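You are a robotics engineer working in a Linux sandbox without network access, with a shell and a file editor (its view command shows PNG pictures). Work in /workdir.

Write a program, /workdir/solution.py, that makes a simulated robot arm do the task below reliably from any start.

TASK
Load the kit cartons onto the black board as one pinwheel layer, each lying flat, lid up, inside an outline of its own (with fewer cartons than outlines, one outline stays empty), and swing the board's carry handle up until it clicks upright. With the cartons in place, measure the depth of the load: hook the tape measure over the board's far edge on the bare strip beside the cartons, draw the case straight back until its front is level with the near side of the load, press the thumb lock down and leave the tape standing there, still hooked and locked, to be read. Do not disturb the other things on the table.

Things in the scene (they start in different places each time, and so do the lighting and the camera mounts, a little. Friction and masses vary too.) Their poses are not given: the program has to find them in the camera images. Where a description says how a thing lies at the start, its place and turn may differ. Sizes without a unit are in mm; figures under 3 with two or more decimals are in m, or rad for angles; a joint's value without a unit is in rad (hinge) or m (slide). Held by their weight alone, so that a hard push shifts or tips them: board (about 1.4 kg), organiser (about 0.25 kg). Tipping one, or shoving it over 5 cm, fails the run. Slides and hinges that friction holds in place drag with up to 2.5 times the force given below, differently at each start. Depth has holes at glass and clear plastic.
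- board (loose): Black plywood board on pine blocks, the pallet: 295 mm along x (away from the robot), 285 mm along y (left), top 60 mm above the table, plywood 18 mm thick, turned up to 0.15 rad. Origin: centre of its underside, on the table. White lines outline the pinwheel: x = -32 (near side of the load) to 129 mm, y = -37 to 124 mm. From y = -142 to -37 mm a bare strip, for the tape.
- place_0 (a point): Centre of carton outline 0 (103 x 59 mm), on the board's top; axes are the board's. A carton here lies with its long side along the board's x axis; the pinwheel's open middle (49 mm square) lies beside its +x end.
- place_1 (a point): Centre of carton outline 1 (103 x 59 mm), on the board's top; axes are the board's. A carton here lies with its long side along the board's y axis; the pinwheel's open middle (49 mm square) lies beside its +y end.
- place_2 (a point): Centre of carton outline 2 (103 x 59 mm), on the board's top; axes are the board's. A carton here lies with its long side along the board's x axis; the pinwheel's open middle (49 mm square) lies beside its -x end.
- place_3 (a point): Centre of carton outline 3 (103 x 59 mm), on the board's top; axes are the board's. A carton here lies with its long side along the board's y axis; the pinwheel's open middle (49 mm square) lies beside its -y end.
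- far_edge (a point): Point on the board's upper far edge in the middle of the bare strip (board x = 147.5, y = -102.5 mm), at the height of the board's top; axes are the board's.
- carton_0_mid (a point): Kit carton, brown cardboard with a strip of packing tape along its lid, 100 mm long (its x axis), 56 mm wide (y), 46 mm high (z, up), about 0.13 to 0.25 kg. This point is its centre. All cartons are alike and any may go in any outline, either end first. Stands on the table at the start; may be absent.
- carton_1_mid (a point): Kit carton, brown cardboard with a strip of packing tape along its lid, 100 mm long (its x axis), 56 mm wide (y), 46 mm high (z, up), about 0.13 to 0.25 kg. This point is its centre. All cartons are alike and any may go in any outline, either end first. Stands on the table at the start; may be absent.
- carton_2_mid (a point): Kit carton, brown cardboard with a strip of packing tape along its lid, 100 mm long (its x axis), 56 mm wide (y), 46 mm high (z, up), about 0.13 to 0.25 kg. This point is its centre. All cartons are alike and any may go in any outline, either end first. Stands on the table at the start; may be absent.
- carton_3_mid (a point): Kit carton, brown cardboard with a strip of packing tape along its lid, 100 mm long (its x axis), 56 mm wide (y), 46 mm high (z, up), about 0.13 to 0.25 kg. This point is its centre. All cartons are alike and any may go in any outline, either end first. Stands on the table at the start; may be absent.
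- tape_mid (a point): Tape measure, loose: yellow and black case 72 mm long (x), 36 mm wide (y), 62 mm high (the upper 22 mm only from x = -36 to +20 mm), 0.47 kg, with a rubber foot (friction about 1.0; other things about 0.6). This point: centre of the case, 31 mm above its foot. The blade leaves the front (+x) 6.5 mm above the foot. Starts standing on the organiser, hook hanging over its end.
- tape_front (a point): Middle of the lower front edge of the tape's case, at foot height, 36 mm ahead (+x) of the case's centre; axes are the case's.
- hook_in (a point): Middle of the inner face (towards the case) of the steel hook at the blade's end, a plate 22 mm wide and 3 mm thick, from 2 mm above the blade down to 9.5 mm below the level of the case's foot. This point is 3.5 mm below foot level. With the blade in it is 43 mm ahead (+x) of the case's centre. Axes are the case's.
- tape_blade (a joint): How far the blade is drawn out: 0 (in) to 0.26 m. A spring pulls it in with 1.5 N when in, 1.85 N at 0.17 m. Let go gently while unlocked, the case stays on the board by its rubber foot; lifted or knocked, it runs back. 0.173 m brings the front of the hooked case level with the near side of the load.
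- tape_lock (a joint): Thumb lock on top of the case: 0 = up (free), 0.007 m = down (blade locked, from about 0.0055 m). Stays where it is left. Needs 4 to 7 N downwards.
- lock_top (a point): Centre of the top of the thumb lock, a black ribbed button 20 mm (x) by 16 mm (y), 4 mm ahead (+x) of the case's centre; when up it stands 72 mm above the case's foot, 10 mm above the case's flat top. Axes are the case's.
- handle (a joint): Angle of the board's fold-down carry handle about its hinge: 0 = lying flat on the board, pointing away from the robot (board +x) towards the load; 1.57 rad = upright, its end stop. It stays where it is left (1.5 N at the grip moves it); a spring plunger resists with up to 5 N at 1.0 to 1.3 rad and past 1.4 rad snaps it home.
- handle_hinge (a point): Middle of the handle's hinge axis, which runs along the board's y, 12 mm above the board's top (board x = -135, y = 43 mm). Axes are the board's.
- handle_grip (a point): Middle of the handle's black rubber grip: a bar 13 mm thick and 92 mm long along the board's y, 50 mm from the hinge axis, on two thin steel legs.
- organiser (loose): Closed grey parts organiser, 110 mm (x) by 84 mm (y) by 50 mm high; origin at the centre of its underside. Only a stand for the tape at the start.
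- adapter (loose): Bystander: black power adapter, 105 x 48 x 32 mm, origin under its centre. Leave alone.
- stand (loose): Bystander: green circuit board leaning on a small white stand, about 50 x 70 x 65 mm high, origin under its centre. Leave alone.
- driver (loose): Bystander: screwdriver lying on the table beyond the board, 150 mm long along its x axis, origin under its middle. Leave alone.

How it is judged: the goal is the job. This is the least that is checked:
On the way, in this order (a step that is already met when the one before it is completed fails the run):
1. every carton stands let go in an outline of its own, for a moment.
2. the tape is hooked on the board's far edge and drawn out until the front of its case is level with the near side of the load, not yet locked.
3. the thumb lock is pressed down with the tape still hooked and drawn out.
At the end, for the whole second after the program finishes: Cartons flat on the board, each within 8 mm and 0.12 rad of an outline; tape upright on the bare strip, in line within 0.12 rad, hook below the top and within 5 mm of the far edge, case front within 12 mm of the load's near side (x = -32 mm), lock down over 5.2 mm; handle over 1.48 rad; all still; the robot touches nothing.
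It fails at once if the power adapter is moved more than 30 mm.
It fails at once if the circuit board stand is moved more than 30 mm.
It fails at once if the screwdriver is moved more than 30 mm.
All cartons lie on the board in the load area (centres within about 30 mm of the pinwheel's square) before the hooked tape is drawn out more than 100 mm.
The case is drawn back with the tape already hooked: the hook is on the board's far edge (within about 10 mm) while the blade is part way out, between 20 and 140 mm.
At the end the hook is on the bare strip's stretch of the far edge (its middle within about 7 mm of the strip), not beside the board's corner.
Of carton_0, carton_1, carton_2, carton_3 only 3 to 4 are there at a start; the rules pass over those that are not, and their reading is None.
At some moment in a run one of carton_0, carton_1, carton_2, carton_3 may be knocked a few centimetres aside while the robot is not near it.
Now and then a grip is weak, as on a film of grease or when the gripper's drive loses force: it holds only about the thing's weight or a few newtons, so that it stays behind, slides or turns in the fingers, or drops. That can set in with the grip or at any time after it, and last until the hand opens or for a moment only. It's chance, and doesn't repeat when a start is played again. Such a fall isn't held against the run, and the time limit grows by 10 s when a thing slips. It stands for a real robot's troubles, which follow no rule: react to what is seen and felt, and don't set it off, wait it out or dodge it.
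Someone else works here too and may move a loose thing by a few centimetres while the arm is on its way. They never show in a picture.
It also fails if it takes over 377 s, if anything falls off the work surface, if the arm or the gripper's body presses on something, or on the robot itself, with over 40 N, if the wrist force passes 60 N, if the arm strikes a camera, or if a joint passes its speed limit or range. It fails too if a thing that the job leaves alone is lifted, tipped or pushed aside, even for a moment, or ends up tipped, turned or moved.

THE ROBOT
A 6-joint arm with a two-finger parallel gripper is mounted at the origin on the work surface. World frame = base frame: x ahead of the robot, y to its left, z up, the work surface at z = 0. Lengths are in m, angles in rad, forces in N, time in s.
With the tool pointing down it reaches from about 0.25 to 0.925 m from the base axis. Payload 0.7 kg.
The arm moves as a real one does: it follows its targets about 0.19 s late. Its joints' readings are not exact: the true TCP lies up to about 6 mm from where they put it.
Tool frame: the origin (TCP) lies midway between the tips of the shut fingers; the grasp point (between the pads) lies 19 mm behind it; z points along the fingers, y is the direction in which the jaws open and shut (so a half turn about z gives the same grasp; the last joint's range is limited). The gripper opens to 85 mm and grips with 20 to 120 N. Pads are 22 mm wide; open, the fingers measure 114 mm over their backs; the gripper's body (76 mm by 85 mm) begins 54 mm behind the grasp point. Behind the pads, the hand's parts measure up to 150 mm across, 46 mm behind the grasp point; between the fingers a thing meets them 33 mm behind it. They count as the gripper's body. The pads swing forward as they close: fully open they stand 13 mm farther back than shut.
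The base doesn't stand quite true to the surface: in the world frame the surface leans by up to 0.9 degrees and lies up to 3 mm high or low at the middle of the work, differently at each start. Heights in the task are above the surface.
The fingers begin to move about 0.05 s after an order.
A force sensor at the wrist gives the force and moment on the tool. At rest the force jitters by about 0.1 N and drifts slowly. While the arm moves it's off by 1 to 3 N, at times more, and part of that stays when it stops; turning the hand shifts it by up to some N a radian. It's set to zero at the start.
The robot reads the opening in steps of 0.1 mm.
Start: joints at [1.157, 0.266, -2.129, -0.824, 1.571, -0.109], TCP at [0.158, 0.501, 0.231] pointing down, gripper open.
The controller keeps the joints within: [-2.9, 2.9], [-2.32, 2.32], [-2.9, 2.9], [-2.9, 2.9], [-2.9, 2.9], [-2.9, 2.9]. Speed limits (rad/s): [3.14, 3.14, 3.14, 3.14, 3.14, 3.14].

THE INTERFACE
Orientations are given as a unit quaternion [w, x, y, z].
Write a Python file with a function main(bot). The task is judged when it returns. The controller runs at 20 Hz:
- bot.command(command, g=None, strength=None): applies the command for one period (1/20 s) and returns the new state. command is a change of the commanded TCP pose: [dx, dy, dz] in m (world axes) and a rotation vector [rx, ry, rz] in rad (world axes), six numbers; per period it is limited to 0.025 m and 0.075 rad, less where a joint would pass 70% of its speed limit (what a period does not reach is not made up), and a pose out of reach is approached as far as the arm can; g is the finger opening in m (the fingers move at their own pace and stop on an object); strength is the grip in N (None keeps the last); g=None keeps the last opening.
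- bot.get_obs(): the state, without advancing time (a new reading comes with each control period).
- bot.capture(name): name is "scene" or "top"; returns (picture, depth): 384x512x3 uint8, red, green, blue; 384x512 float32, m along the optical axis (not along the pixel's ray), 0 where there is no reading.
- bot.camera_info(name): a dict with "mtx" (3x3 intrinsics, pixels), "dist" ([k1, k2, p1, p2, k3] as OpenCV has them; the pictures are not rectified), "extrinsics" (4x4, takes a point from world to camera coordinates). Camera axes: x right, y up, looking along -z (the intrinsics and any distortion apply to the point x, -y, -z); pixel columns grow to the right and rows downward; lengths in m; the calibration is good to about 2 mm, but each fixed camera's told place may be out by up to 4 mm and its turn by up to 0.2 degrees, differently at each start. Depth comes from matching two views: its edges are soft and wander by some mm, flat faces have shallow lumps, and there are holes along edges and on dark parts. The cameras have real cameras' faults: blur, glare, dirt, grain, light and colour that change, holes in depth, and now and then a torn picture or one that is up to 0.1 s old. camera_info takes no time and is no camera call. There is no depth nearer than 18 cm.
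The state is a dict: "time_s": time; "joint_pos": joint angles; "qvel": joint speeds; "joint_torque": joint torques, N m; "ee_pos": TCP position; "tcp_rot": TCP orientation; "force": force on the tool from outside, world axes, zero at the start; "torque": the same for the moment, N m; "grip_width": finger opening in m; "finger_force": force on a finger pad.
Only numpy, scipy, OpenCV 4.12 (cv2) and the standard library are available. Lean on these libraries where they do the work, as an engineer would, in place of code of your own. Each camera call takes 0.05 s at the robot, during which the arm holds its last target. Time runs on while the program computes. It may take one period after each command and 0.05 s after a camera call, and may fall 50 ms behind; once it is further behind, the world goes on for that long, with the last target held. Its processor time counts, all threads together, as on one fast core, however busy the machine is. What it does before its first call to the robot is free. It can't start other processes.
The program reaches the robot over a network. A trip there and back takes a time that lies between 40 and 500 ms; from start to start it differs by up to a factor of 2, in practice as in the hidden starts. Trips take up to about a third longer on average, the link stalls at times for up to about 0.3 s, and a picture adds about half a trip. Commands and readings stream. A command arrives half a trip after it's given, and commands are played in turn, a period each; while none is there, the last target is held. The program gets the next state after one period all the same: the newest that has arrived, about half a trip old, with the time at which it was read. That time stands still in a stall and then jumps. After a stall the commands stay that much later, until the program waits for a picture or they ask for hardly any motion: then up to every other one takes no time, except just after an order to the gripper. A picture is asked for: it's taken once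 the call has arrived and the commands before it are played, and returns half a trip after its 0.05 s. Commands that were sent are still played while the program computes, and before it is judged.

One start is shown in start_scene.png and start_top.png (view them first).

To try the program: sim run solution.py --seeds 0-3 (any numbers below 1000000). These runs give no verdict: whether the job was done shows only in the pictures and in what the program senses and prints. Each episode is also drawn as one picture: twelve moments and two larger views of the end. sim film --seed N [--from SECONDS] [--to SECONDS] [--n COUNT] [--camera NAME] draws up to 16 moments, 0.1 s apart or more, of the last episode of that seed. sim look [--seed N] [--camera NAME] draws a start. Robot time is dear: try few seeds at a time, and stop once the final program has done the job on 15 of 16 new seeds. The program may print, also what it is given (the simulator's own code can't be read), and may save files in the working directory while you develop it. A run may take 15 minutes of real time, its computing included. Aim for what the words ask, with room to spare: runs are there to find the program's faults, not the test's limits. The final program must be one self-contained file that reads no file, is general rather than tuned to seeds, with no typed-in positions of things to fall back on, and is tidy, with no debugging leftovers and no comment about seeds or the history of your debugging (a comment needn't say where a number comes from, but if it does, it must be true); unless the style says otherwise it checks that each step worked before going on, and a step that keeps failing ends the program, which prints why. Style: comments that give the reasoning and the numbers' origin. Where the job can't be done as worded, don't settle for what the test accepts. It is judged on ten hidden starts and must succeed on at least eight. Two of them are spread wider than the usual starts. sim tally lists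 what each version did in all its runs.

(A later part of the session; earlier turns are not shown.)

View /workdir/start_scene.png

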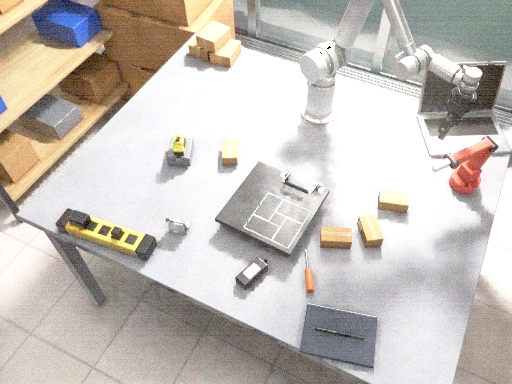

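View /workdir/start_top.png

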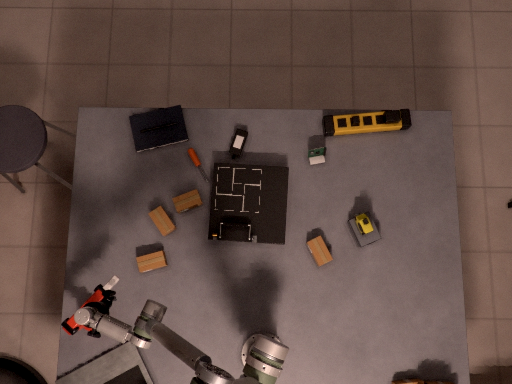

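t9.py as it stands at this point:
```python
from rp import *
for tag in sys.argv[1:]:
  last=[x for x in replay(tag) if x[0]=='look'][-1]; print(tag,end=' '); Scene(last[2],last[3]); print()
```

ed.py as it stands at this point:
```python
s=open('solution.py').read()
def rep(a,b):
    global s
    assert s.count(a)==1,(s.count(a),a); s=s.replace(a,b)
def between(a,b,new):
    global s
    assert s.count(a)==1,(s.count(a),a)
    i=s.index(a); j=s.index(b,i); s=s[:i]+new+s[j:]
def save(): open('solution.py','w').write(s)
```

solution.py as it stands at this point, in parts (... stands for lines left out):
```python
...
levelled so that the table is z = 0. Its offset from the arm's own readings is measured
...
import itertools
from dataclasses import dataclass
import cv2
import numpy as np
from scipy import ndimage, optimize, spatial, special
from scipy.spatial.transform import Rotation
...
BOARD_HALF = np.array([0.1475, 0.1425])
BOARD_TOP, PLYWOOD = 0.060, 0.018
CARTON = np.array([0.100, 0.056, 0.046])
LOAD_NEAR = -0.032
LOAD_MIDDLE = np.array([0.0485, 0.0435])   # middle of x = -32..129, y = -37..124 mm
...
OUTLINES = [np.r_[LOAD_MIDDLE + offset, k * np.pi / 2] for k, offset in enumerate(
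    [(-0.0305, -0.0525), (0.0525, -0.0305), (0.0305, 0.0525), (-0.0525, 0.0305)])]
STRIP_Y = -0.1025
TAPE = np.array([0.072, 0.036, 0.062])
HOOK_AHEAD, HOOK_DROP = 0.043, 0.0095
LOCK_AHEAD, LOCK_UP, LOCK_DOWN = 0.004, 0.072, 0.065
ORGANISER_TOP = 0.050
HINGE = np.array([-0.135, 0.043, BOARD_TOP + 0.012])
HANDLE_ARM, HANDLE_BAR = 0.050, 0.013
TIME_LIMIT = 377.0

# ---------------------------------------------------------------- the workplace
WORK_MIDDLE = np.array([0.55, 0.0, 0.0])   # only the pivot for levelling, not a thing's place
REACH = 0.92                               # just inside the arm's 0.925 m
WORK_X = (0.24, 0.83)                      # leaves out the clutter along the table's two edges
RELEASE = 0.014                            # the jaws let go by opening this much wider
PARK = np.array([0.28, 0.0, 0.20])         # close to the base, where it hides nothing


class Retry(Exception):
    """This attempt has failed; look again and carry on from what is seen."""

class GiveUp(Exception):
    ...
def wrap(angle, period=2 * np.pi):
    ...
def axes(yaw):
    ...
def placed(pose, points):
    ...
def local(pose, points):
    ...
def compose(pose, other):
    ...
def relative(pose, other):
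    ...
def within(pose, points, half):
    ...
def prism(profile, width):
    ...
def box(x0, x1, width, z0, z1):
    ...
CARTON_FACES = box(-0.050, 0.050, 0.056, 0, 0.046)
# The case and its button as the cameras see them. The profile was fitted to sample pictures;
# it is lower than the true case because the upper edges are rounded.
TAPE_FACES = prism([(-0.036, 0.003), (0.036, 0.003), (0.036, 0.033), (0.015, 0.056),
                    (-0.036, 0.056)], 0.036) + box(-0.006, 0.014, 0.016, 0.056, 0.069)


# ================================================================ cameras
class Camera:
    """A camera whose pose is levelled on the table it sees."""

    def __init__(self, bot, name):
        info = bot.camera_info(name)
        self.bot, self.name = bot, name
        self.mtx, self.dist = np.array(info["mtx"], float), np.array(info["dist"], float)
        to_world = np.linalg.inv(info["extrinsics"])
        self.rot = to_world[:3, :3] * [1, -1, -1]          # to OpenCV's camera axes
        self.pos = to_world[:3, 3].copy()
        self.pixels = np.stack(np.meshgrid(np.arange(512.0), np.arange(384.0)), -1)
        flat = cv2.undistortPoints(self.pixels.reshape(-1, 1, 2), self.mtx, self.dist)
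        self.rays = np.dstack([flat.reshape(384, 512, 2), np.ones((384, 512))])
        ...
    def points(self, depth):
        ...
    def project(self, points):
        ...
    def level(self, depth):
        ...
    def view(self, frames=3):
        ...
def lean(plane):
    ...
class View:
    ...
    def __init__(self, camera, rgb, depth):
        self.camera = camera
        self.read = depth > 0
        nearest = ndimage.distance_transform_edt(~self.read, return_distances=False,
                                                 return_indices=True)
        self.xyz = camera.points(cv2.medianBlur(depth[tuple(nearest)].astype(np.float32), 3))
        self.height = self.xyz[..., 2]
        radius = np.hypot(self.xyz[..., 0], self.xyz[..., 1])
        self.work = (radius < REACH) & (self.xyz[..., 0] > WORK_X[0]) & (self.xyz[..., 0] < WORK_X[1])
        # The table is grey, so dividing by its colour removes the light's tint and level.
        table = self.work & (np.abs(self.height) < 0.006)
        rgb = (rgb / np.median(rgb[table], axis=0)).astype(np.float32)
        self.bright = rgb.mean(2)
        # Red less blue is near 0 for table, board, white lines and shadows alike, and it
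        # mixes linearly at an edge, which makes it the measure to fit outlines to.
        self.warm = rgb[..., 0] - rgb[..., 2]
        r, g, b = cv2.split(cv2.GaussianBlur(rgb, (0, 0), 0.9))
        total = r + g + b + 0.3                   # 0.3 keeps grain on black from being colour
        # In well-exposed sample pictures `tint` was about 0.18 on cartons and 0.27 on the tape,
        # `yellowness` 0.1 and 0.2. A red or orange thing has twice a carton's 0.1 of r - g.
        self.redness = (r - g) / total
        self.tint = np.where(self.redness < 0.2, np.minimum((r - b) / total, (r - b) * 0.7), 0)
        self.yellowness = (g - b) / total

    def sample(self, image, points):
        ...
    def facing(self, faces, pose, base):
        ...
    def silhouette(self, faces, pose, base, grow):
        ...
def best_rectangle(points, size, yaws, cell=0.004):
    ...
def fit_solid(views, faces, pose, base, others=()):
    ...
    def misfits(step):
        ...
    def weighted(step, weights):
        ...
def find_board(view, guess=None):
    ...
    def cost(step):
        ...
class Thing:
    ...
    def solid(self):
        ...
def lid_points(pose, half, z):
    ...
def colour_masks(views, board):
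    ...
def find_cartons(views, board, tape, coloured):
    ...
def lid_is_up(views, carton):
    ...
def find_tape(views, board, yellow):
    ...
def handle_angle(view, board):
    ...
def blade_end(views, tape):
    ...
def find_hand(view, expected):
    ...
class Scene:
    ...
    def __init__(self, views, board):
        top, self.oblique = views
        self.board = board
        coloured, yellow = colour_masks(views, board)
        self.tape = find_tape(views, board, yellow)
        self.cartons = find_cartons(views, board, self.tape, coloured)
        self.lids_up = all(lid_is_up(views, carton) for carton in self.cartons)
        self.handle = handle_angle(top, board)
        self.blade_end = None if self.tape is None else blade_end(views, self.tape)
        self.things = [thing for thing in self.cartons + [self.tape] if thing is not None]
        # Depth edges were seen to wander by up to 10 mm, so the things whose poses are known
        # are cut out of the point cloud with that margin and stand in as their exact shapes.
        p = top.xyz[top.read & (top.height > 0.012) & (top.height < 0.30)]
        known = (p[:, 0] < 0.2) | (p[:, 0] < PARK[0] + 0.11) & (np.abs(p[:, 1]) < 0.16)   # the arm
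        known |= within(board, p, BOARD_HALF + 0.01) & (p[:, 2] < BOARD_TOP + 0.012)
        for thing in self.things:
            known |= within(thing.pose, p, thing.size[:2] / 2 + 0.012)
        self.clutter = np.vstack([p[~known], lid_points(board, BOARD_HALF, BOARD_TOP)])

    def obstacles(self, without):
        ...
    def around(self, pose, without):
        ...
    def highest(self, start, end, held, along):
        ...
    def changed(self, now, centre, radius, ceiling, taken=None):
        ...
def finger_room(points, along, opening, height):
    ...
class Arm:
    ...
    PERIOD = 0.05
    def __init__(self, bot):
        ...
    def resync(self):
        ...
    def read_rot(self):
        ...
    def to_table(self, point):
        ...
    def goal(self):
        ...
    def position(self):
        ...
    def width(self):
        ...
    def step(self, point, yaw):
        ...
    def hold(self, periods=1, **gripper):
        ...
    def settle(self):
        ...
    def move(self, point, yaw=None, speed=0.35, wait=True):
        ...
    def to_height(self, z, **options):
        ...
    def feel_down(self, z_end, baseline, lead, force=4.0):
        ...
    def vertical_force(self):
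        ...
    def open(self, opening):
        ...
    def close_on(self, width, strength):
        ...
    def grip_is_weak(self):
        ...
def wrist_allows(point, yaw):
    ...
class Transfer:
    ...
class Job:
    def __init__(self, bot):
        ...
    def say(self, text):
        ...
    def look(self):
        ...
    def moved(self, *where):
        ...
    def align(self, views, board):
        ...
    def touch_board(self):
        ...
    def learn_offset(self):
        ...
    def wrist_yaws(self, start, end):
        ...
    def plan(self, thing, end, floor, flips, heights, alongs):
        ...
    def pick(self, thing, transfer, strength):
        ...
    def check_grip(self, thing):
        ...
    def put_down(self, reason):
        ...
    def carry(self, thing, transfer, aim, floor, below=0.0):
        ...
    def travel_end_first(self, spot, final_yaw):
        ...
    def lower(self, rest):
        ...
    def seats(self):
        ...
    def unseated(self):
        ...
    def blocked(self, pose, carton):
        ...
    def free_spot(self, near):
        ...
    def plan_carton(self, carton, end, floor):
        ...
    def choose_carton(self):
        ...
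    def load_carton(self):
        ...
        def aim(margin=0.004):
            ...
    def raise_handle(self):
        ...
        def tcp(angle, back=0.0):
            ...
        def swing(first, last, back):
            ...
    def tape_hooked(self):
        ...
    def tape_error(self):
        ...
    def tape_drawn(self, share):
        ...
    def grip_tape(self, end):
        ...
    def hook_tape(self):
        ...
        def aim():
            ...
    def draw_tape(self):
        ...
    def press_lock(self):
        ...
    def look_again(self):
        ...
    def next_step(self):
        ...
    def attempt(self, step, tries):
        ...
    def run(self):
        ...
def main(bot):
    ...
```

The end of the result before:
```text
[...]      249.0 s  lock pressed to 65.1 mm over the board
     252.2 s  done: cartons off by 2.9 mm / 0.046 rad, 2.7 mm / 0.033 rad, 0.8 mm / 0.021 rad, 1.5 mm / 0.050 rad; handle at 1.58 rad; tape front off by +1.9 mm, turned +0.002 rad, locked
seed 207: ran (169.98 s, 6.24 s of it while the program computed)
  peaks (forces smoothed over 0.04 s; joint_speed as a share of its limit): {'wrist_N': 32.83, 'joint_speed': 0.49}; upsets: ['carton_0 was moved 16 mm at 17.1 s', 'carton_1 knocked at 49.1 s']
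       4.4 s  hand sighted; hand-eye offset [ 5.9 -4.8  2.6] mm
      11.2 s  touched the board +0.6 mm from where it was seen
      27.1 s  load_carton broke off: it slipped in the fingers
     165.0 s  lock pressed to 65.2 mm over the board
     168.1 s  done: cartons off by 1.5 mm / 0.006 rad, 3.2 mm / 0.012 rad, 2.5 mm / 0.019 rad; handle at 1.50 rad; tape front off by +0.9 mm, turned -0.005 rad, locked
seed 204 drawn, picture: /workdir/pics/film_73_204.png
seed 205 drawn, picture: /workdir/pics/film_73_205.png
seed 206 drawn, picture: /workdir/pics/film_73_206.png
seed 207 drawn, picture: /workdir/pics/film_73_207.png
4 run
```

```bash
cd /workdir && sed -n '/seed 206: ran/,/seed 207: ran/p' f2.txt | cut -c1-200; sim film --seed 206 --from 66 --to 110 --n 16 --camera top
```

```text
seed 206: ran (254.18 s, 8.82 s of it while the program computed)
  peaks (forces smoothed over 0.04 s; joint_speed as a share of its limit): {'wrist_N': 36.63, 'joint_speed': 0.62}; upsets: ['carton_0 was moved 22 mm at 17.7 s', 'carton_2 knocked at 68.7 s']
  printed:
       4.6 s  hand sighted; hand-eye offset [ 0.7 -4.4 -1. ] mm
      11.8 s  touched the board -1.0 mm from where it was seen
      15.3 s  carton at [0.61  0.335 3.098] to outline 0, gripped 0 mm off centre, 14 mm of room
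      18.4 s  load_carton broke off: something was moved while the arm was on its way
      23.0 s  carton at [0.602 0.356 3.102] to outline 0, gripped 0 mm off centre, 14 mm of room
      45.9 s  carton landed [4.2 0.5] mm from its aim; hand-eye offset now [ 0.6 -5.1 -2. ] mm
      45.9 s  carton at [ 0.579 -0.297  0.038] to outline 3, gripped 0 mm off centre, 14 mm of room
      70.8 s  carton landed [-50.4  -5.7] mm from its aim; hand-eye offset now [ 0.6 -5.1 -2. ] mm
      70.8 s  carton at [0.498 0.141 1.602] to outline 3, gripped 26 mm off centre, 14 mm of room
      78.8 s  load_carton broke off: the fingers closed to 66 mm, not on the thing's width
      82.4 s  carton at [0.5   0.141 1.584] to outline 3, gripped 0 mm off centre, 14 mm of room
      90.6 s  load_carton broke off: the fingers closed to 68 mm, not on the thing's width
      94.3 s  carton at [0.502 0.141 1.549] to outline 3, gripped 0 mm off centre, 14 mm of room
     113.9 s  carton landed [-2.3  0.9] mm from its aim; hand-eye offset now [ 2.9 -5.2 -2. ] mm
     113.9 s  carton at [ 0.368 -0.305  0.063] to outline 2, gripped 0 mm off centre, 14 mm of room
     140.1 s  carton landed [-5.2  0.8] mm from its aim; hand-eye offset now [ 2.9 -5.7 -2. ] mm
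     140.1 s  carton at [0.623 0.166 3.121] to outline 2, gripped 0 mm off centre, 14 mm of room
     155.9 s  carton landed [0.7 0.4] mm from its aim; hand-eye offset now [ 2.9 -5.9 -2. ] mm
     155.9 s  carton at [0.301 0.301 1.779] to outline 1, gripped -31 mm off centre, 11 mm of room
     182.8 s  carton landed [0.5 2.1] mm from its aim; hand-eye offset now [ 2.5 -5.9 -2. ] mm
     199.6 s  tape at [0.45  0.346 0.272] to the far edge
     249.0 s  lock pressed to 65.1 mm over the board
     252.2 s  done: cartons off by 2.9 mm / 0.046 rad, 2.7 mm / 0.033 rad, 0.8 mm / 0.021 rad, 1.5 mm / 0.050 rad; handle at 1.58 rad; tape front off by +1.9 mm, turned +0.002 rad, locked
seed 207: ran (169.98 s, 6.24 s of it while the program computed)
picture: /workdir/pics/part_2_206.png
```

View /workdir/pics/part_2_206.png

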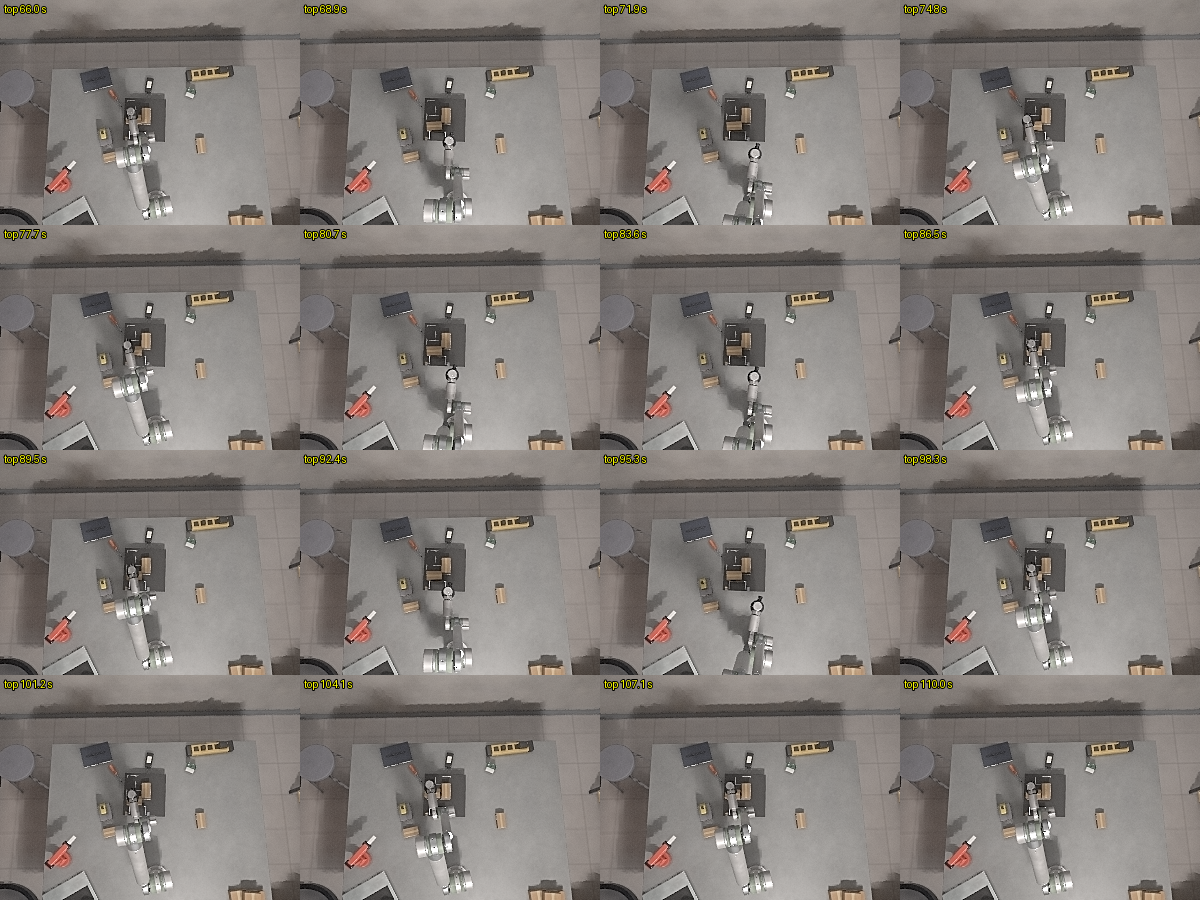

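```bash
cd /workdir && cat t6.py; cat t7.py; ls data | head -80; cat out*.txt f?.txt | grep -oE "(carton|tape) at \[[^]]*\]" | tr -d '[]' | awk '{print $1,$3,$4, sqrt($3*$3+$4*$4)}' > /tmp/pos.txt; sort -k2 -g /tmp/pos.txt | uniq | head -8;  sort -k2 -g /tmp/pos.txt | uniq| tail -4; sort -k3 -g /tmp/pos.txt | uniq| sed -n '1,3p;$p'; sort -k4 -g /tmp/pos.txt | uniq| tail -3
```

```text
from solution import *
import pickle,sys,time
np.set_printoptions(precision=1,suppress=True,linewidth=200)
class B:
    def __init__(s,d): s.d=d; s.k=0
    def camera_info(s,n): return s.d['info'][n]
    def capture(s,n): s.k+=1; return s.d[n][s.k%3]
ims=[]
for l in open('tags.txt'):
    seed,tag=l.split(); d=pickle.load(open(f'data/s{tag}.pkl','rb')); b=B(d); cams=[Camera(b,n) for n in('top','scene')]; V=[c.view() for c in cams]
    bd=find_board(V[0]); b2=find_board(V[1],find_board(V[1])); sh=bd[:2]-b2[:2]; cams[1].pos[:2]+=sh; V[1].xyz[...,:2]+=sh
    t=time.time(); sc=Scene(V,bd); t=time.time()-t
    dis=[np.abs(fit_solid(V[:1],*c.solid,[o.solid for o in sc.things if o is not c])[0]-fit_solid(V[1:],*c.solid,[o.solid for o in sc.things if o is not c])[0]) for c in sc.things]
    print(seed,'board',bd*1e3,(b2-bd)*1e3,'h%.2f'%sc.handle,len(sc.cartons),''.join('FT'[int(c.level)] for c in sc.things),sc.tape and (sc.tape.pose[:2]*1e3,round(float(wrap(sc.tape.pose[2])),2),sc.tape.base),sc.blade_end,np.max(dis,0)*1e3,'%.2f'%t)
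    im=np.ascontiguousarray(d['top'][0][0][...,::-1])
    for th in sc.things: cv2.polylines(im,[np.int32(cams[0].project(placed(th.pose,np.array([(1,1,0),(-1,1,0),(-1,-1,0),(1,-1,0)])*th.size/2+[0,0,th.base+.046]))+.5)],True,(255,0,0) if th is sc.tape else (0,255,0))
    ims.append(np.vstack([im[110:300,80:420],cv2.resize(d['scene'][0][0][90:320,90:450,::-1],(340,190))]))
cv2.imwrite('data/v.png',np.vstack([np.hstack(ims[i:i+6]) for i in range(0,30,6)]))
from rp import *
import solution
class B2:
    def __init__(s,d): s.d=d; s.k=0
    def camera_info(s,n): return s.d['info'][n]
    def capture(s,n): s.k+=1; return s.d[n][s.k%3]
    def get_obs(s): return {'ee_pos':PARK,'tcp_rot':np.array([0,1,0,0.])}
for l in open('tags.txt'):
    seed,tag=l.split(); d=pickle.load(open(f'data/s{tag}.pkl','rb')); j=Job(B2(d)); cams=j.cameras; V=[c.view() for c in cams]
    bd=find_board(V[0]); b2=find_board(V[1],find_board(V[1])); sh=bd[:2]-b2[:2]; cams[1].pos[:2]+=sh; V[1].xyz[...,:2]+=sh
    j.scene=sc=Scene(V,bd); out=[]; k=3; j.offset_cov=np.eye(2)*.004**2
    while sc.cartons:
        c,k,tr=j.choose_carton(); out.append('%d:%.0f(%.0f,%.0f,%.0f)'%(k,tr.room*1e3,tr.along*1e3,tr.opening*1e3,tr.height*1e3))
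        c.pose=compose(bd,OUTLINES[k]); c.base=.06; j.offset_cov=np.eye(2)*1e-6
        if not j.unseated(): break
    print(seed,out,'tape',round(1e3*finger_room(sc.around(sc.tape.pose,sc.tape),0,.062,.078)))
print(np.percentile(solution.HS,[0,2,50,98,100])*1e3); solution.HS.clear()
for tag in '44197 14863 5625 53586 61143'.split():
  for kind,t,V,bd in replay(tag):
    if kind=='look':
        sc=Scene(V,bd); print(tag,t,bd*1e3,''.join('FT'[int(c.level)] for c in sc.things),sc.tape and relative(bd,sc.tape.pose)*1e3,None if sc.blade_end is None else local(bd,sc.blade_end)*1e3)
print(np.percentile(solution.HS,[0,2,50,98,100])*1e3)
all.png
p0.png
p0_865.pkl
p1.png
p1_1373.pkl
p2.png
p2_1375.pkl
p3.png
p3_1371.pkl
p4.png
p4_1376.pkl
p5.png
p5_3281.pkl
p6.png
p6_3311.pkl
p7.png
p7_3314.pkl
q.pkl
r14863.pkl
r14863_0.pkl
r14863_30.pkl
r14863_60.pkl
r15193.pkl
r15193_0.pkl
r15193_30.pkl
r15193_60.pkl
r15193_90.pkl
r2260.pkl
r2260_0.pkl
r2260_30.pkl
r2260_60.pkl
r25947.pkl
r28212.pkl
r28212_0.pkl
r28212_30.pkl
r28212_60.pkl
r28212_90.pkl
r32401.pkl
r32401_0.pkl
r32401_30.pkl
r32401_60.pkl
r32401_90.pkl
r44197.pkl
r44197_0.pkl
r44197_30.pkl
r44197_60.pkl
r4616.pkl
r4616_0.pkl
r4616_30.pkl
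r4616_60.pkl
r4616_90.pkl
r4786.pkl
r4786_0.pkl
r4786_30.pkl
r4786_60.pkl
r47907.pkl
r47907_0.pkl
r47907_30.pkl
r47907_60.pkl
r4844.pkl
r4844_0.pkl
r4844_30.pkl
r4844_60.pkl
r49980.pkl
r53586.pkl
r53586_0.pkl
r53586_30.pkl
r53586_60.pkl
r5625.pkl
r5625_0.pkl
r5625_30.pkl
r5625_60.pkl
r5625_90.pkl
r61143.pkl
r61143_0.pkl
r61143_30.pkl
r61143_60.pkl
r8277.pkl
r8277_0.pkl
r8277_30.pkl
carton 0.301 0.301 0.425678
carton 0.312 -0.399 0.506503
carton 0.328 -0.313 0.45338
carton 0.35 -0.414 0.542122
tape 0.35 0.284 0.450728
tape 0.35 0.413 0.541358
carton 0.351 -0.303 0.463692
carton 0.352 0.352 0.497803
carton 0.662 0.164 0.682012
carton 0.667 -0.228 0.704892
carton 0.674 -0.028 0.674581
carton 0.678 0.237 0.718229
carton 0.35 -0.414 0.542122
tape 0.482 -0.405 0.629563
carton 0.515 -0.403 0.653937
carton 0.436 0.548 0.700286
carton 0.678 0.237 0.718229
carton 0.659 0.289 0.719585
carton 0.505 0.519 0.724145
```

```bash
cd /workdir && cat > t9.py <<'EOF'
import solution
from solution import *
import pickle
np.set_printoptions(precision=2,suppress=True,linewidth=200)
class B:
    def __init__(s,d): s.d=d; s.k=0
    def camera_info(s,n): return s.d['info'][n]
    def capture(s,n): s.k+=1; return s.d[n][s.k%3]
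for l in open('tags.txt'):
    seed,tag=l.split(); d=pickle.load(open(f'data/s{tag}.pkl','rb')); b=B(d); cams=[Camera(b,n) for n in('top','scene')]; V=[c.view() for c in cams]
    bd=find_board(V[0]); sc=Scene(V,bd); t=V[0]
    m=(t.height>0.025)&(t.height<0.185)&(t.tint>0.05)&(np.hypot(t.xyz[...,0],t.xyz[...,1])<REACH)&~t.work&(t.xyz[...,0]>0)
    lab,n=ndimage.label(cv2.dilate(m.astype(np.uint8),np.ones((5,5))))
    print(seed,'minx %.3f'%min(c.pose[0] for c in sc.things),'maxx %.3f'%max(c.pose[0] for c in sc.things),'maxy %.3f'%max(abs(c.pose[1]) for c in sc.things),[(int((m&(lab==k)).sum()),t.xyz[m&(lab==k)].min(0),t.xyz[m&(lab==k)].max(0)) for k in range(1,n+1) if (m&(lab==k)).sum()>15])
EOF
python3 t9.py | sed 's/array//g'
```

```text
100: minx 0.377 maxx 0.631 maxy 0.383 [(167, ([ 0.83, -0.36,  0.03]), ([ 0.88, -0.27,  0.05])), (39, ([0.12, 0.58, 0.03]), ([0.22, 0.71, 0.18])), (39, ([0.06, 0.6 , 0.03]), ([0.1 , 0.72, 0.18]))]
101: minx 0.478 maxx 0.676 maxy 0.423 [(194, ([ 0.84, -0.36,  0.03]), ([ 0.88, -0.26,  0.05])), (18, ([0.19, 0.58, 0.03]), ([0.23, 0.65, 0.15])), (20, ([0.08, 0.62, 0.03]), ([0.1 , 0.66, 0.18]))]
102: minx 0.441 maxx 0.597 maxy 0.411 [(172, ([ 0.84, -0.35,  0.03]), ([ 0.88, -0.26,  0.05])), (18, ([0.2 , 0.57, 0.03]), ([0.23, 0.65, 0.18])), (17, ([0.07, 0.65, 0.03]), ([0.11, 0.73, 0.17])), (17, ([0.08, 0.59, 0.03]), ([0.1 , 0.66, 0.18]))]
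103: minx 0.354 maxx 0.617 maxy 0.374 [(201, ([ 0.84, -0.35,  0.03]), ([ 0.88, -0.25,  0.05])), (77, ([0.06, 0.6 , 0.03]), ([0.11, 0.74, 0.18]))]
104: minx 0.324 maxx 0.568 maxy 0.446 [(248, ([ 0.83, -0.37,  0.03]), ([ 0.88, -0.25,  0.05])), (28, ([0.16, 0.58, 0.03]), ([0.22, 0.67, 0.16])), (16, ([0.06, 0.64, 0.03]), ([0.1 , 0.72, 0.18])), (20, ([0.08, 0.59, 0.04]), ([0.1 , 0.66, 0.18]))]
105: minx 0.383 maxx 0.571 maxy 0.507 [(175, ([ 0.85, -0.35,  0.03]), ([ 0.88, -0.25,  0.05])), (50, ([0.14, 0.58, 0.03]), ([0.24, 0.72, 0.18])), (18, ([0.08, 0.66, 0.04]), ([0.12, 0.73, 0.18])), (22, ([0.09, 0.61, 0.03]), ([0.12, 0.67, 0.18]))]
106: minx 0.444 maxx 0.505 maxy 0.493 [(193, ([ 0.83, -0.36,  0.03]), ([ 0.88, -0.26,  0.05])), (24, ([0.07, 0.64, 0.03]), ([0.11, 0.73, 0.18])), (41, ([0.08, 0.58, 0.03]), ([0.11, 0.65, 0.18]))]
107: minx 0.336 maxx 0.603 maxy 0.446 [(147, ([ 0.84, -0.36,  0.03]), ([ 0.88, -0.27,  0.05])), (25, ([0.14, 0.61, 0.03]), ([0.21, 0.7 , 0.18])), (24, ([0.08, 0.61, 0.03]), ([0.11, 0.71, 0.18]))]
108: minx 0.313 maxx 0.569 maxy 0.395 [(190, ([ 0.84, -0.37,  0.03]), ([ 0.88, -0.26,  0.05])), (23, ([0.18, 0.56, 0.03]), ([0.23, 0.65, 0.18])), (39, ([0.08, 0.59, 0.03]), ([0.11, 0.67, 0.18])), (16, ([0.07, 0.64, 0.03]), ([0.09, 0.72, 0.18]))]
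109: minx 0.427 maxx 0.629 maxy 0.373 [(177, ([ 0.83, -0.36,  0.03]), ([ 0.88, -0.27,  0.05])), (54, ([0.13, 0.56, 0.03]), ([0.22, 0.69, 0.18])), (79, ([0.08, 0.58, 0.03]), ([0.11, 0.64, 0.18])), (20, ([0.06, 0.63, 0.03]), ([0.1 , 0.71, 0.17]))]
110: minx 0.435 maxx 0.557 maxy 0.478 [(241, ([ 0.83, -0.38,  0.03]), ([ 0.88, -0.26,  0.05])), (20, ([0.17, 0.57, 0.03]), ([0.22, 0.64, 0.18])), (20, ([0.07, 0.58, 0.03]), ([0.09, 0.65, 0.18]))]
111: minx 0.358 maxx 0.580 maxy 0.528 [(272, ([ 0.83, -0.37,  0.03]), ([ 0.89, -0.25,  0.05])), (37, ([0.83, 0.06, 0.03]), ([0.85, 0.1 , 0.03])), (35, ([0.13, 0.56, 0.03]), ([0.23, 0.67, 0.18])), (30, ([0.07, 0.6 , 0.03]), ([0.11, 0.72, 0.18]))]
112: minx 0.368 maxx 0.548 maxy 0.375 [(197, ([ 0.84, -0.35,  0.03]), ([ 0.88, -0.26,  0.05])), (16, ([0.19, 0.58, 0.03]), ([0.22, 0.66, 0.18]))]
113: minx 0.360 maxx 0.601 maxy 0.453 [(157, ([ 0.84, -0.35,  0.03]), ([ 0.88, -0.26,  0.05])), (28, ([0.17, 0.57, 0.03]), ([0.23, 0.67, 0.18])), (26, ([0.07, 0.64, 0.03]), ([0.11, 0.73, 0.18])), (27, ([0.08, 0.58, 0.03]), ([0.12, 0.66, 0.18]))]
114: minx 0.307 maxx 0.544 maxy 0.495 [(210, ([ 0.83, -0.37,  0.03]), ([ 0.88, -0.26,  0.05])), (27, ([0.16, 0.57, 0.03]), ([0.22, 0.67, 0.18])), (20, ([0.06, 0.64, 0.03]), ([0.1 , 0.72, 0.17])), (31, ([0.08, 0.57, 0.03]), ([0.1 , 0.65, 0.18]))]
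115: minx 0.375 maxx 0.638 maxy 0.385 [(167, ([ 0.83, -0.36,  0.03]), ([ 0.88, -0.26,  0.05])), (39, ([0.83, 0.05, 0.03]), ([0.85, 0.09, 0.04])), (35, ([0.17, 0.57, 0.03]), ([0.23, 0.68, 0.18])), (16, ([0.07, 0.65, 0.03]), ([0.11, 0.72, 0.18])), (24, ([0.08, 0.59, 0.03]), ([0.1 , 0.67, 0.18]))]
116: minx 0.322 maxx 0.566 maxy 0.425 [(164, ([ 0.83, -0.36,  0.03]), ([ 0.88, -0.26,  0.05]))]
117: minx 0.393 maxx 0.588 maxy 0.480 [(222, ([ 0.83, -0.37,  0.03]), ([ 0.88, -0.26,  0.05])), (29, ([0.16, 0.58, 0.03]), ([0.23, 0.67, 0.18])), (28, ([0.06, 0.63, 0.03]), ([0.1 , 0.73, 0.18]))]
118: minx 0.350 maxx 0.620 maxy 0.342 [(211, ([ 0.83, -0.36,  0.03]), ([ 0.88, -0.26,  0.05])), (28, ([0.17, 0.57, 0.03]), ([0.23, 0.66, 0.18])), (50, ([0.08, 0.58, 0.03]), ([0.11, 0.66, 0.18])), (19, ([0.07, 0.64, 0.03]), ([0.1 , 0.72, 0.18]))]
119: minx 0.431 maxx 0.565 maxy 0.549 [(197, ([ 0.83, -0.36,  0.03]), ([ 0.88, -0.26,  0.05])), (34, ([0.17, 0.58, 0.03]), ([0.23, 0.67, 0.18])), (24, ([0.06, 0.65, 0.03]), ([0.1 , 0.73, 0.18])), (24, ([0.08, 0.61, 0.04]), ([0.1 , 0.67, 0.18]))]
120: minx 0.357 maxx 0.611 maxy 0.415 [(172, ([ 0.84, -0.37,  0.03]), ([ 0.88, -0.27,  0.05])), (41, ([0.13, 0.57, 0.03]), ([0.22, 0.69, 0.18])), (29, ([0.08, 0.57, 0.03]), ([0.11, 0.65, 0.18])), (22, ([0.07, 0.63, 0.03]), ([0.1 , 0.72, 0.18]))]
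121: minx 0.390 maxx 0.491 maxy 0.495 [(205, ([ 0.83, -0.37,  0.03]), ([ 0.88, -0.27,  0.05])), (20, ([0.16, 0.56, 0.03]), ([0.22, 0.67, 0.18]))]
122: minx 0.329 maxx 0.608 maxy 0.393 [(215, ([ 0.83, -0.37,  0.03]), ([ 0.88, -0.26,  0.05])), (25, ([0.17, 0.57, 0.04]), ([0.22, 0.66, 0.18])), (21, ([0.06, 0.64, 0.03]), ([0.1 , 0.72, 0.18]))]
123: minx 0.357 maxx 0.612 maxy 0.387 [(177, ([ 0.84, -0.35,  0.03]), ([ 0.88, -0.25,  0.05])), (49, ([0.13, 0.58, 0.03]), ([0.23, 0.71, 0.18])), (33, ([0.08, 0.59, 0.03]), ([0.11, 0.66, 0.18])), (19, ([0.07, 0.65, 0.04]), ([0.1 , 0.72, 0.18]))]
124: minx 0.442 maxx 0.620 maxy 0.433 [(115, ([ 0.85, -0.34,  0.03]), ([ 0.88, -0.26,  0.05])), (42, ([0.14, 0.58, 0.03]), ([0.24, 0.69, 0.18])), (19, ([0.08, 0.65, 0.03]), ([0.1 , 0.73, 0.18]))]
125: minx 0.408 maxx 0.650 maxy 0.376 [(208, ([ 0.83, -0.37,  0.03]), ([ 0.88, -0.26,  0.05])), (24, ([0.18, 0.57, 0.03]), ([0.22, 0.65, 0.18])), (60, ([0.08, 0.59, 0.03]), ([0.11, 0.65, 0.18]))]
126: minx 0.415 maxx 0.538 maxy 0.417 [(150, ([ 0.84, -0.35,  0.03]), ([ 0.88, -0.27,  0.05])), (50, ([0.12, 0.58, 0.03]), ([0.22, 0.7 , 0.18])), (26, ([0.06, 0.64, 0.03]), ([0.1 , 0.73, 0.18]))]
127: minx 0.341 maxx 0.572 maxy 0.502 [(278, ([ 0.84, -0.35,  0.03]), ([ 0.89, -0.23,  0.05])), (28, ([0.18, 0.58, 0.03]), ([0.23, 0.65, 0.18])), (30, ([0.08, 0.6 , 0.04]), ([0.11, 0.65, 0.18])), (19, ([0.07, 0.65, 0.05]), ([0.1 , 0.71, 0.18]))]
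128: minx 0.365 maxx 0.580 maxy 0.465 [(203, ([ 0.83, -0.36,  0.03]), ([ 0.88, -0.26,  0.05])), (18, ([0.17, 0.57, 0.03]), ([0.22, 0.66, 0.18])), (18, ([0.06, 0.65, 0.03]), ([0.1 , 0.72, 0.16])), (24, ([0.08, 0.58, 0.03]), ([0.1 , 0.66, 0.17]))]
129: minx 0.342 maxx 0.542 maxy 0.410 [(215, ([ 0.83, -0.37,  0.03]), ([ 0.88, -0.26,  0.05])), (18, ([0.16, 0.57, 0.03]), ([0.22, 0.66, 0.18])), (24, ([0.07, 0.62, 0.03]), ([0.09, 0.66, 0.17])), (18, ([0.06, 0.65, 0.03]), ([0.09, 0.72, 0.18]))]
```

```bash
cd /workdir && cat > e12.py <<'EOF'
from ed import *
rep('''WORK_X = (0.24, 0.83)                      # leaves out the clutter along the table's two edges
''','')
rep('''# ================================================================ cameras
''','''# ================================================================ cameras
def in_work_area(points):
    """Within reach, less the clutter that the pictures show at the far edge and the near left."""
    x, y = points[..., 0], points[..., 1]
    return (np.hypot(x, y) < REACH) & (x > np.where(y > 0.52, 0.24, 0.15)) & (x < 0.83)


''')
between("        radius = np.hypot(self.xyz[..., 0]","        # The table is grey","        self.work = in_work_area(self.xyz)\n")
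rep("known = (p[:, 0] < 0.2) | (p[:, 0] < PARK[0] + 0.11) & (np.abs(p[:, 1]) < 0.16)   # the arm",
    "known = (p[:, 0] < 0.15) | (p[:, 0] < PARK[0] + 0.11) & (np.abs(p[:, 1]) < 0.16)   # the arm")
rep('''        self.clutter = np.vstack([p[~known], lid_points(board, BOARD_HALF, BOARD_TOP)])
''','''        # The handle's grip is too thin and black to show reliably in depth, so it is put in.
        x, y, z = HINGE + ([0, 0, HANDLE_ARM] if self.handle > 1.4 else [HANDLE_ARM, 0, 0])
        grip = lid_points(compose(board, [x, y, 0]), [HANDLE_BAR / 2, 0.046], z + HANDLE_BAR / 2)
        self.clutter = np.vstack([p[~known], lid_points(board, BOARD_HALF, BOARD_TOP), grip])
''')
save()
EOF
cp solution.py sol_v11.py; python3 t6.py > a.txt; python3 t7.py > a7.txt 2>&1; python3 e12.py; python3 t6.py > b.txt; python3 t7.py > b7.txt 2>&1; diff <(cut -c1-130 a.txt) <(cut -c1-130 b.txt) | head -30; diff a7.txt b7.txt | head -30; head -5 b7.txt; grep -n WORK_X solution.py
```

```text
1,30c1,30
< 100: board [ 567.2   39.9 -137.3] [0.3 7.  2.1] h0.28 4 TTTTT (array([ 631.3, -239.2]), 0.75, 0.05) None [ 1.5  1.7 18.2] 0.73
< 101: board [566.9 -15.5  27. ] [2.2 1.9 0.6] h0.04 3 TTTT (array([593.3, 351.7]), 0.27, 0.05) None [ 1.   1.3 12.6] 0.60
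< 102: board [567.3   0.8 -61.2] [-8.  -4.  -2.2] h0.17 3 TTTT (array([ 455.2, -385.9]), -0.12, 0.05) None [ 1.6  3.5 53.2] 0.55
< 103: board [556.5  -7.2 107.9] [ -2.4 -15.9   1.7] h0.29 3 TTTT (array([478.5, 380.4]), -0.25, 0.05) None [ 1.5  2.7 56.6] 0.55
< 104: board [ 548.7  -54.7 -111.7] [ 8.1 -0.4  1. ] h0.00 4 TTTTT (array([519.4, 446.3]), 0.73, 0.05) None [ 2.   1.2 41.2] 0.84
< 105: board [561.8 -34.6  -1.2] [-10.2 -11.2   1.7] h0.04 3 TTTT (array([ 385.6, -309.7]), -0.57, 0.05) None [  2.3   1.  128. ] 0.
< 106: board [536.6  82.7  -9.9] [0.4 2.4 2.1] h0.34 3 TTTT (array([469.2, 492.1]), -0.04, 0.05) None [ 2.3  1.2 45. ] 0.55
< 107: board [552.6  79.5  69.3] [-0.5  6.4  2.7] h0.11 4 TTTTT (array([337.5, 364.6]), 0.54, 0.05) None [ 1.7  1.3 33. ] 0.72
< 108: board [558.1 -23.9 -45.3] [-3.4  2.8 -2.4] h0.02 3 TTTT (array([570.5, 195.1]), -0.11, 0.05) None [ 1.2  0.6 29. ] 0.53
< 109: board [549.6 -30.7 -49.8] [ 2.  13.6 -1.5] h0.15 3 TTTT (array([ 585. , -375.1]), 0.66, 0.05) None [ 1.3  2.3 41. ] 0.50
< 110: board [555.4  73.5   2.2] [ 11.6   4.5 -10.1] h0.00 3 TTTT (array([ 434.3, -283.6]), -0.07, 0.05) [ 0.6 -0.3] [ 3.5  3.9 21.1
< 111: board [542.6  86.3  45.5] [-0.1  8.   0.3] h0.25 3 TTTT (array([ 581.1, -289.4]), 0.67, 0.05) None [ 1.8  2.1 25.2] 0.53
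< 112: board [ 569.8   34.1 -141.8] [ 1.2 -7.3 -0.9] h0.00 3 TTTT (array([ 547.4, -317.4]), -0.19, 0.05) None [ 2.1  1.7 70.8] 0.59
< 113: board [567.1  55.3  32.8] [-5.3  0.4 -0.6] h0.06 4 TTTTT (array([412.8, 342.6]), -0.18, 0.05) None [ 1.3  1.5 36. ] 0.65
< 114: board [557.7   2.   62.3] [ 3.1 12.6 -0.3] h0.18 3 TTTT (array([386.7, 371.9]), 0.01, 0.05) None [ 0.7  0.7 23.7] 0.59
< 115: board [557.3  72.1  97. ] [ 1.1 -7.1 -2. ] h0.00 4 TTTTT (array([375.6, 366.9]), 0.67, 0.05) None [ 1.   1.6 35.8] 0.65
< 116: board [537.6 108.4 133.9] [ 2.7 -0.6  1.7] h0.16 3 TTTT (array([ 565.2, -262.1]), -0.73, 0.05) None [ 2.6  3.  99.7] 0.64
< 117: board [565.8   2.  -45.7] [-2.6 -2.9  3.3] h0.16 4 TTTTT (array([588.6, 307.8]), -0.61, 0.05) None [ 2.1  0.9 58. ] 0.61
< 118: board [559.5 -43.3 -85.8] [-1.4 -3.9  4.7] h0.13 3 TTTT (array([620.6, 250.8]), 0.36, 0.05) None [ 3.4  2.5 21.2] 0.58
< 119: board [ 573.6    8.  -107.9] [ 0.5 -8.4  2.1] h0.25 3 TTTT (array([ 563.1, -349.5]), 0.58, 0.05) None [ 1.3  1.7 13.3] 0.55
< 120: board [566.6 -34.1  46.3] [ 2.5  5.7 -1.1] h0.15 4 TTTTT (array([608.8, 218.4]), 0.66, 0.05) None [ 1.6  1.5 43.5] 0.62
< 121: board [554.9 -30.   21.5] [ 1.4 11.5  2.6] h0.20 4 TTTTT (array([439.1, 482.6]), -0.1, 0.05) None [ 1.   1.9 10.2] 0.64
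< 122: board [554.5   5.4 -88.9] [8.4 5.  0.4] h0.24 4 TTTTT (array([329.2, 276.7]), -0.17, 0.05) None [ 1.1  1.1 15.5] 0.62
< 123: board [546.   87.3 -91. ] [-3.  -2.5 -5.3] h0.00 4 TTTTT (array([515.6, 388. ]), -0.38, 0.05) [0.6 0.3] [ 2.1  1.9 55.5] 0.68
< 124: board [574.   12.6  73.1] [-9.1  7.6  0.7] h0.23 4 TTTTT (array([ 554.6, -344.8]), -0.5, 0.05) None [  2.    1.8 115.4] 0.66
< 125: board [538.6  56.2 -91.5] [ 4.3 -3.7 -4.1] h0.00 3 TTTT (array([ 404.3, -322.2]), -0.33, 0.05) None [ 1.1  1.3 89.4] 0.55
< 126: board [556.8  81.6 146.7] [0.7 8.7 1. ] h0.00 3 TTTT (array([ 537.7, -175.8]), 0.08, 0.05) None [ 1.3  4.1 48.7] 0.52
< 127: board [554.3 -15.9 123.6] [-9.4 -1.9  2.1] h0.12 4 TTTTT (array([ 573.9, -359.4]), 0.38, 0.05) None [ 1.7  1.2 33.5] 0.65
< 128: board [565.4  44.3 -24.2] [-0.8  4.2 -7.5] h0.00 4 TTTTT (array([498.4, 461.1]), -0.46, 0.05) None [ 2.2  2.  60.5] 0.68
100: ['0:14(0,85,12)', '3:14(0,85,12)', '2:14(0,85,12)', '1:11(31,85,12)'] tape 1000
101: ['0:14(0,85,12)', '3:14(0,85,12)', '2:14(0,85,12)'] tape 1000
102: ['0:14(0,85,12)', '3:14(0,85,12)', '2:10(0,77,12)'] tape 1000
103: ['0:14(0,85,12)', '3:14(0,85,12)', '2:14(0,85,12)'] tape 1000
104: ['0:14(0,85,20)', '3:14(0,85,12)', '2:14(0,85,12)', '1:11(-31,85,12)'] tape 1000
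```

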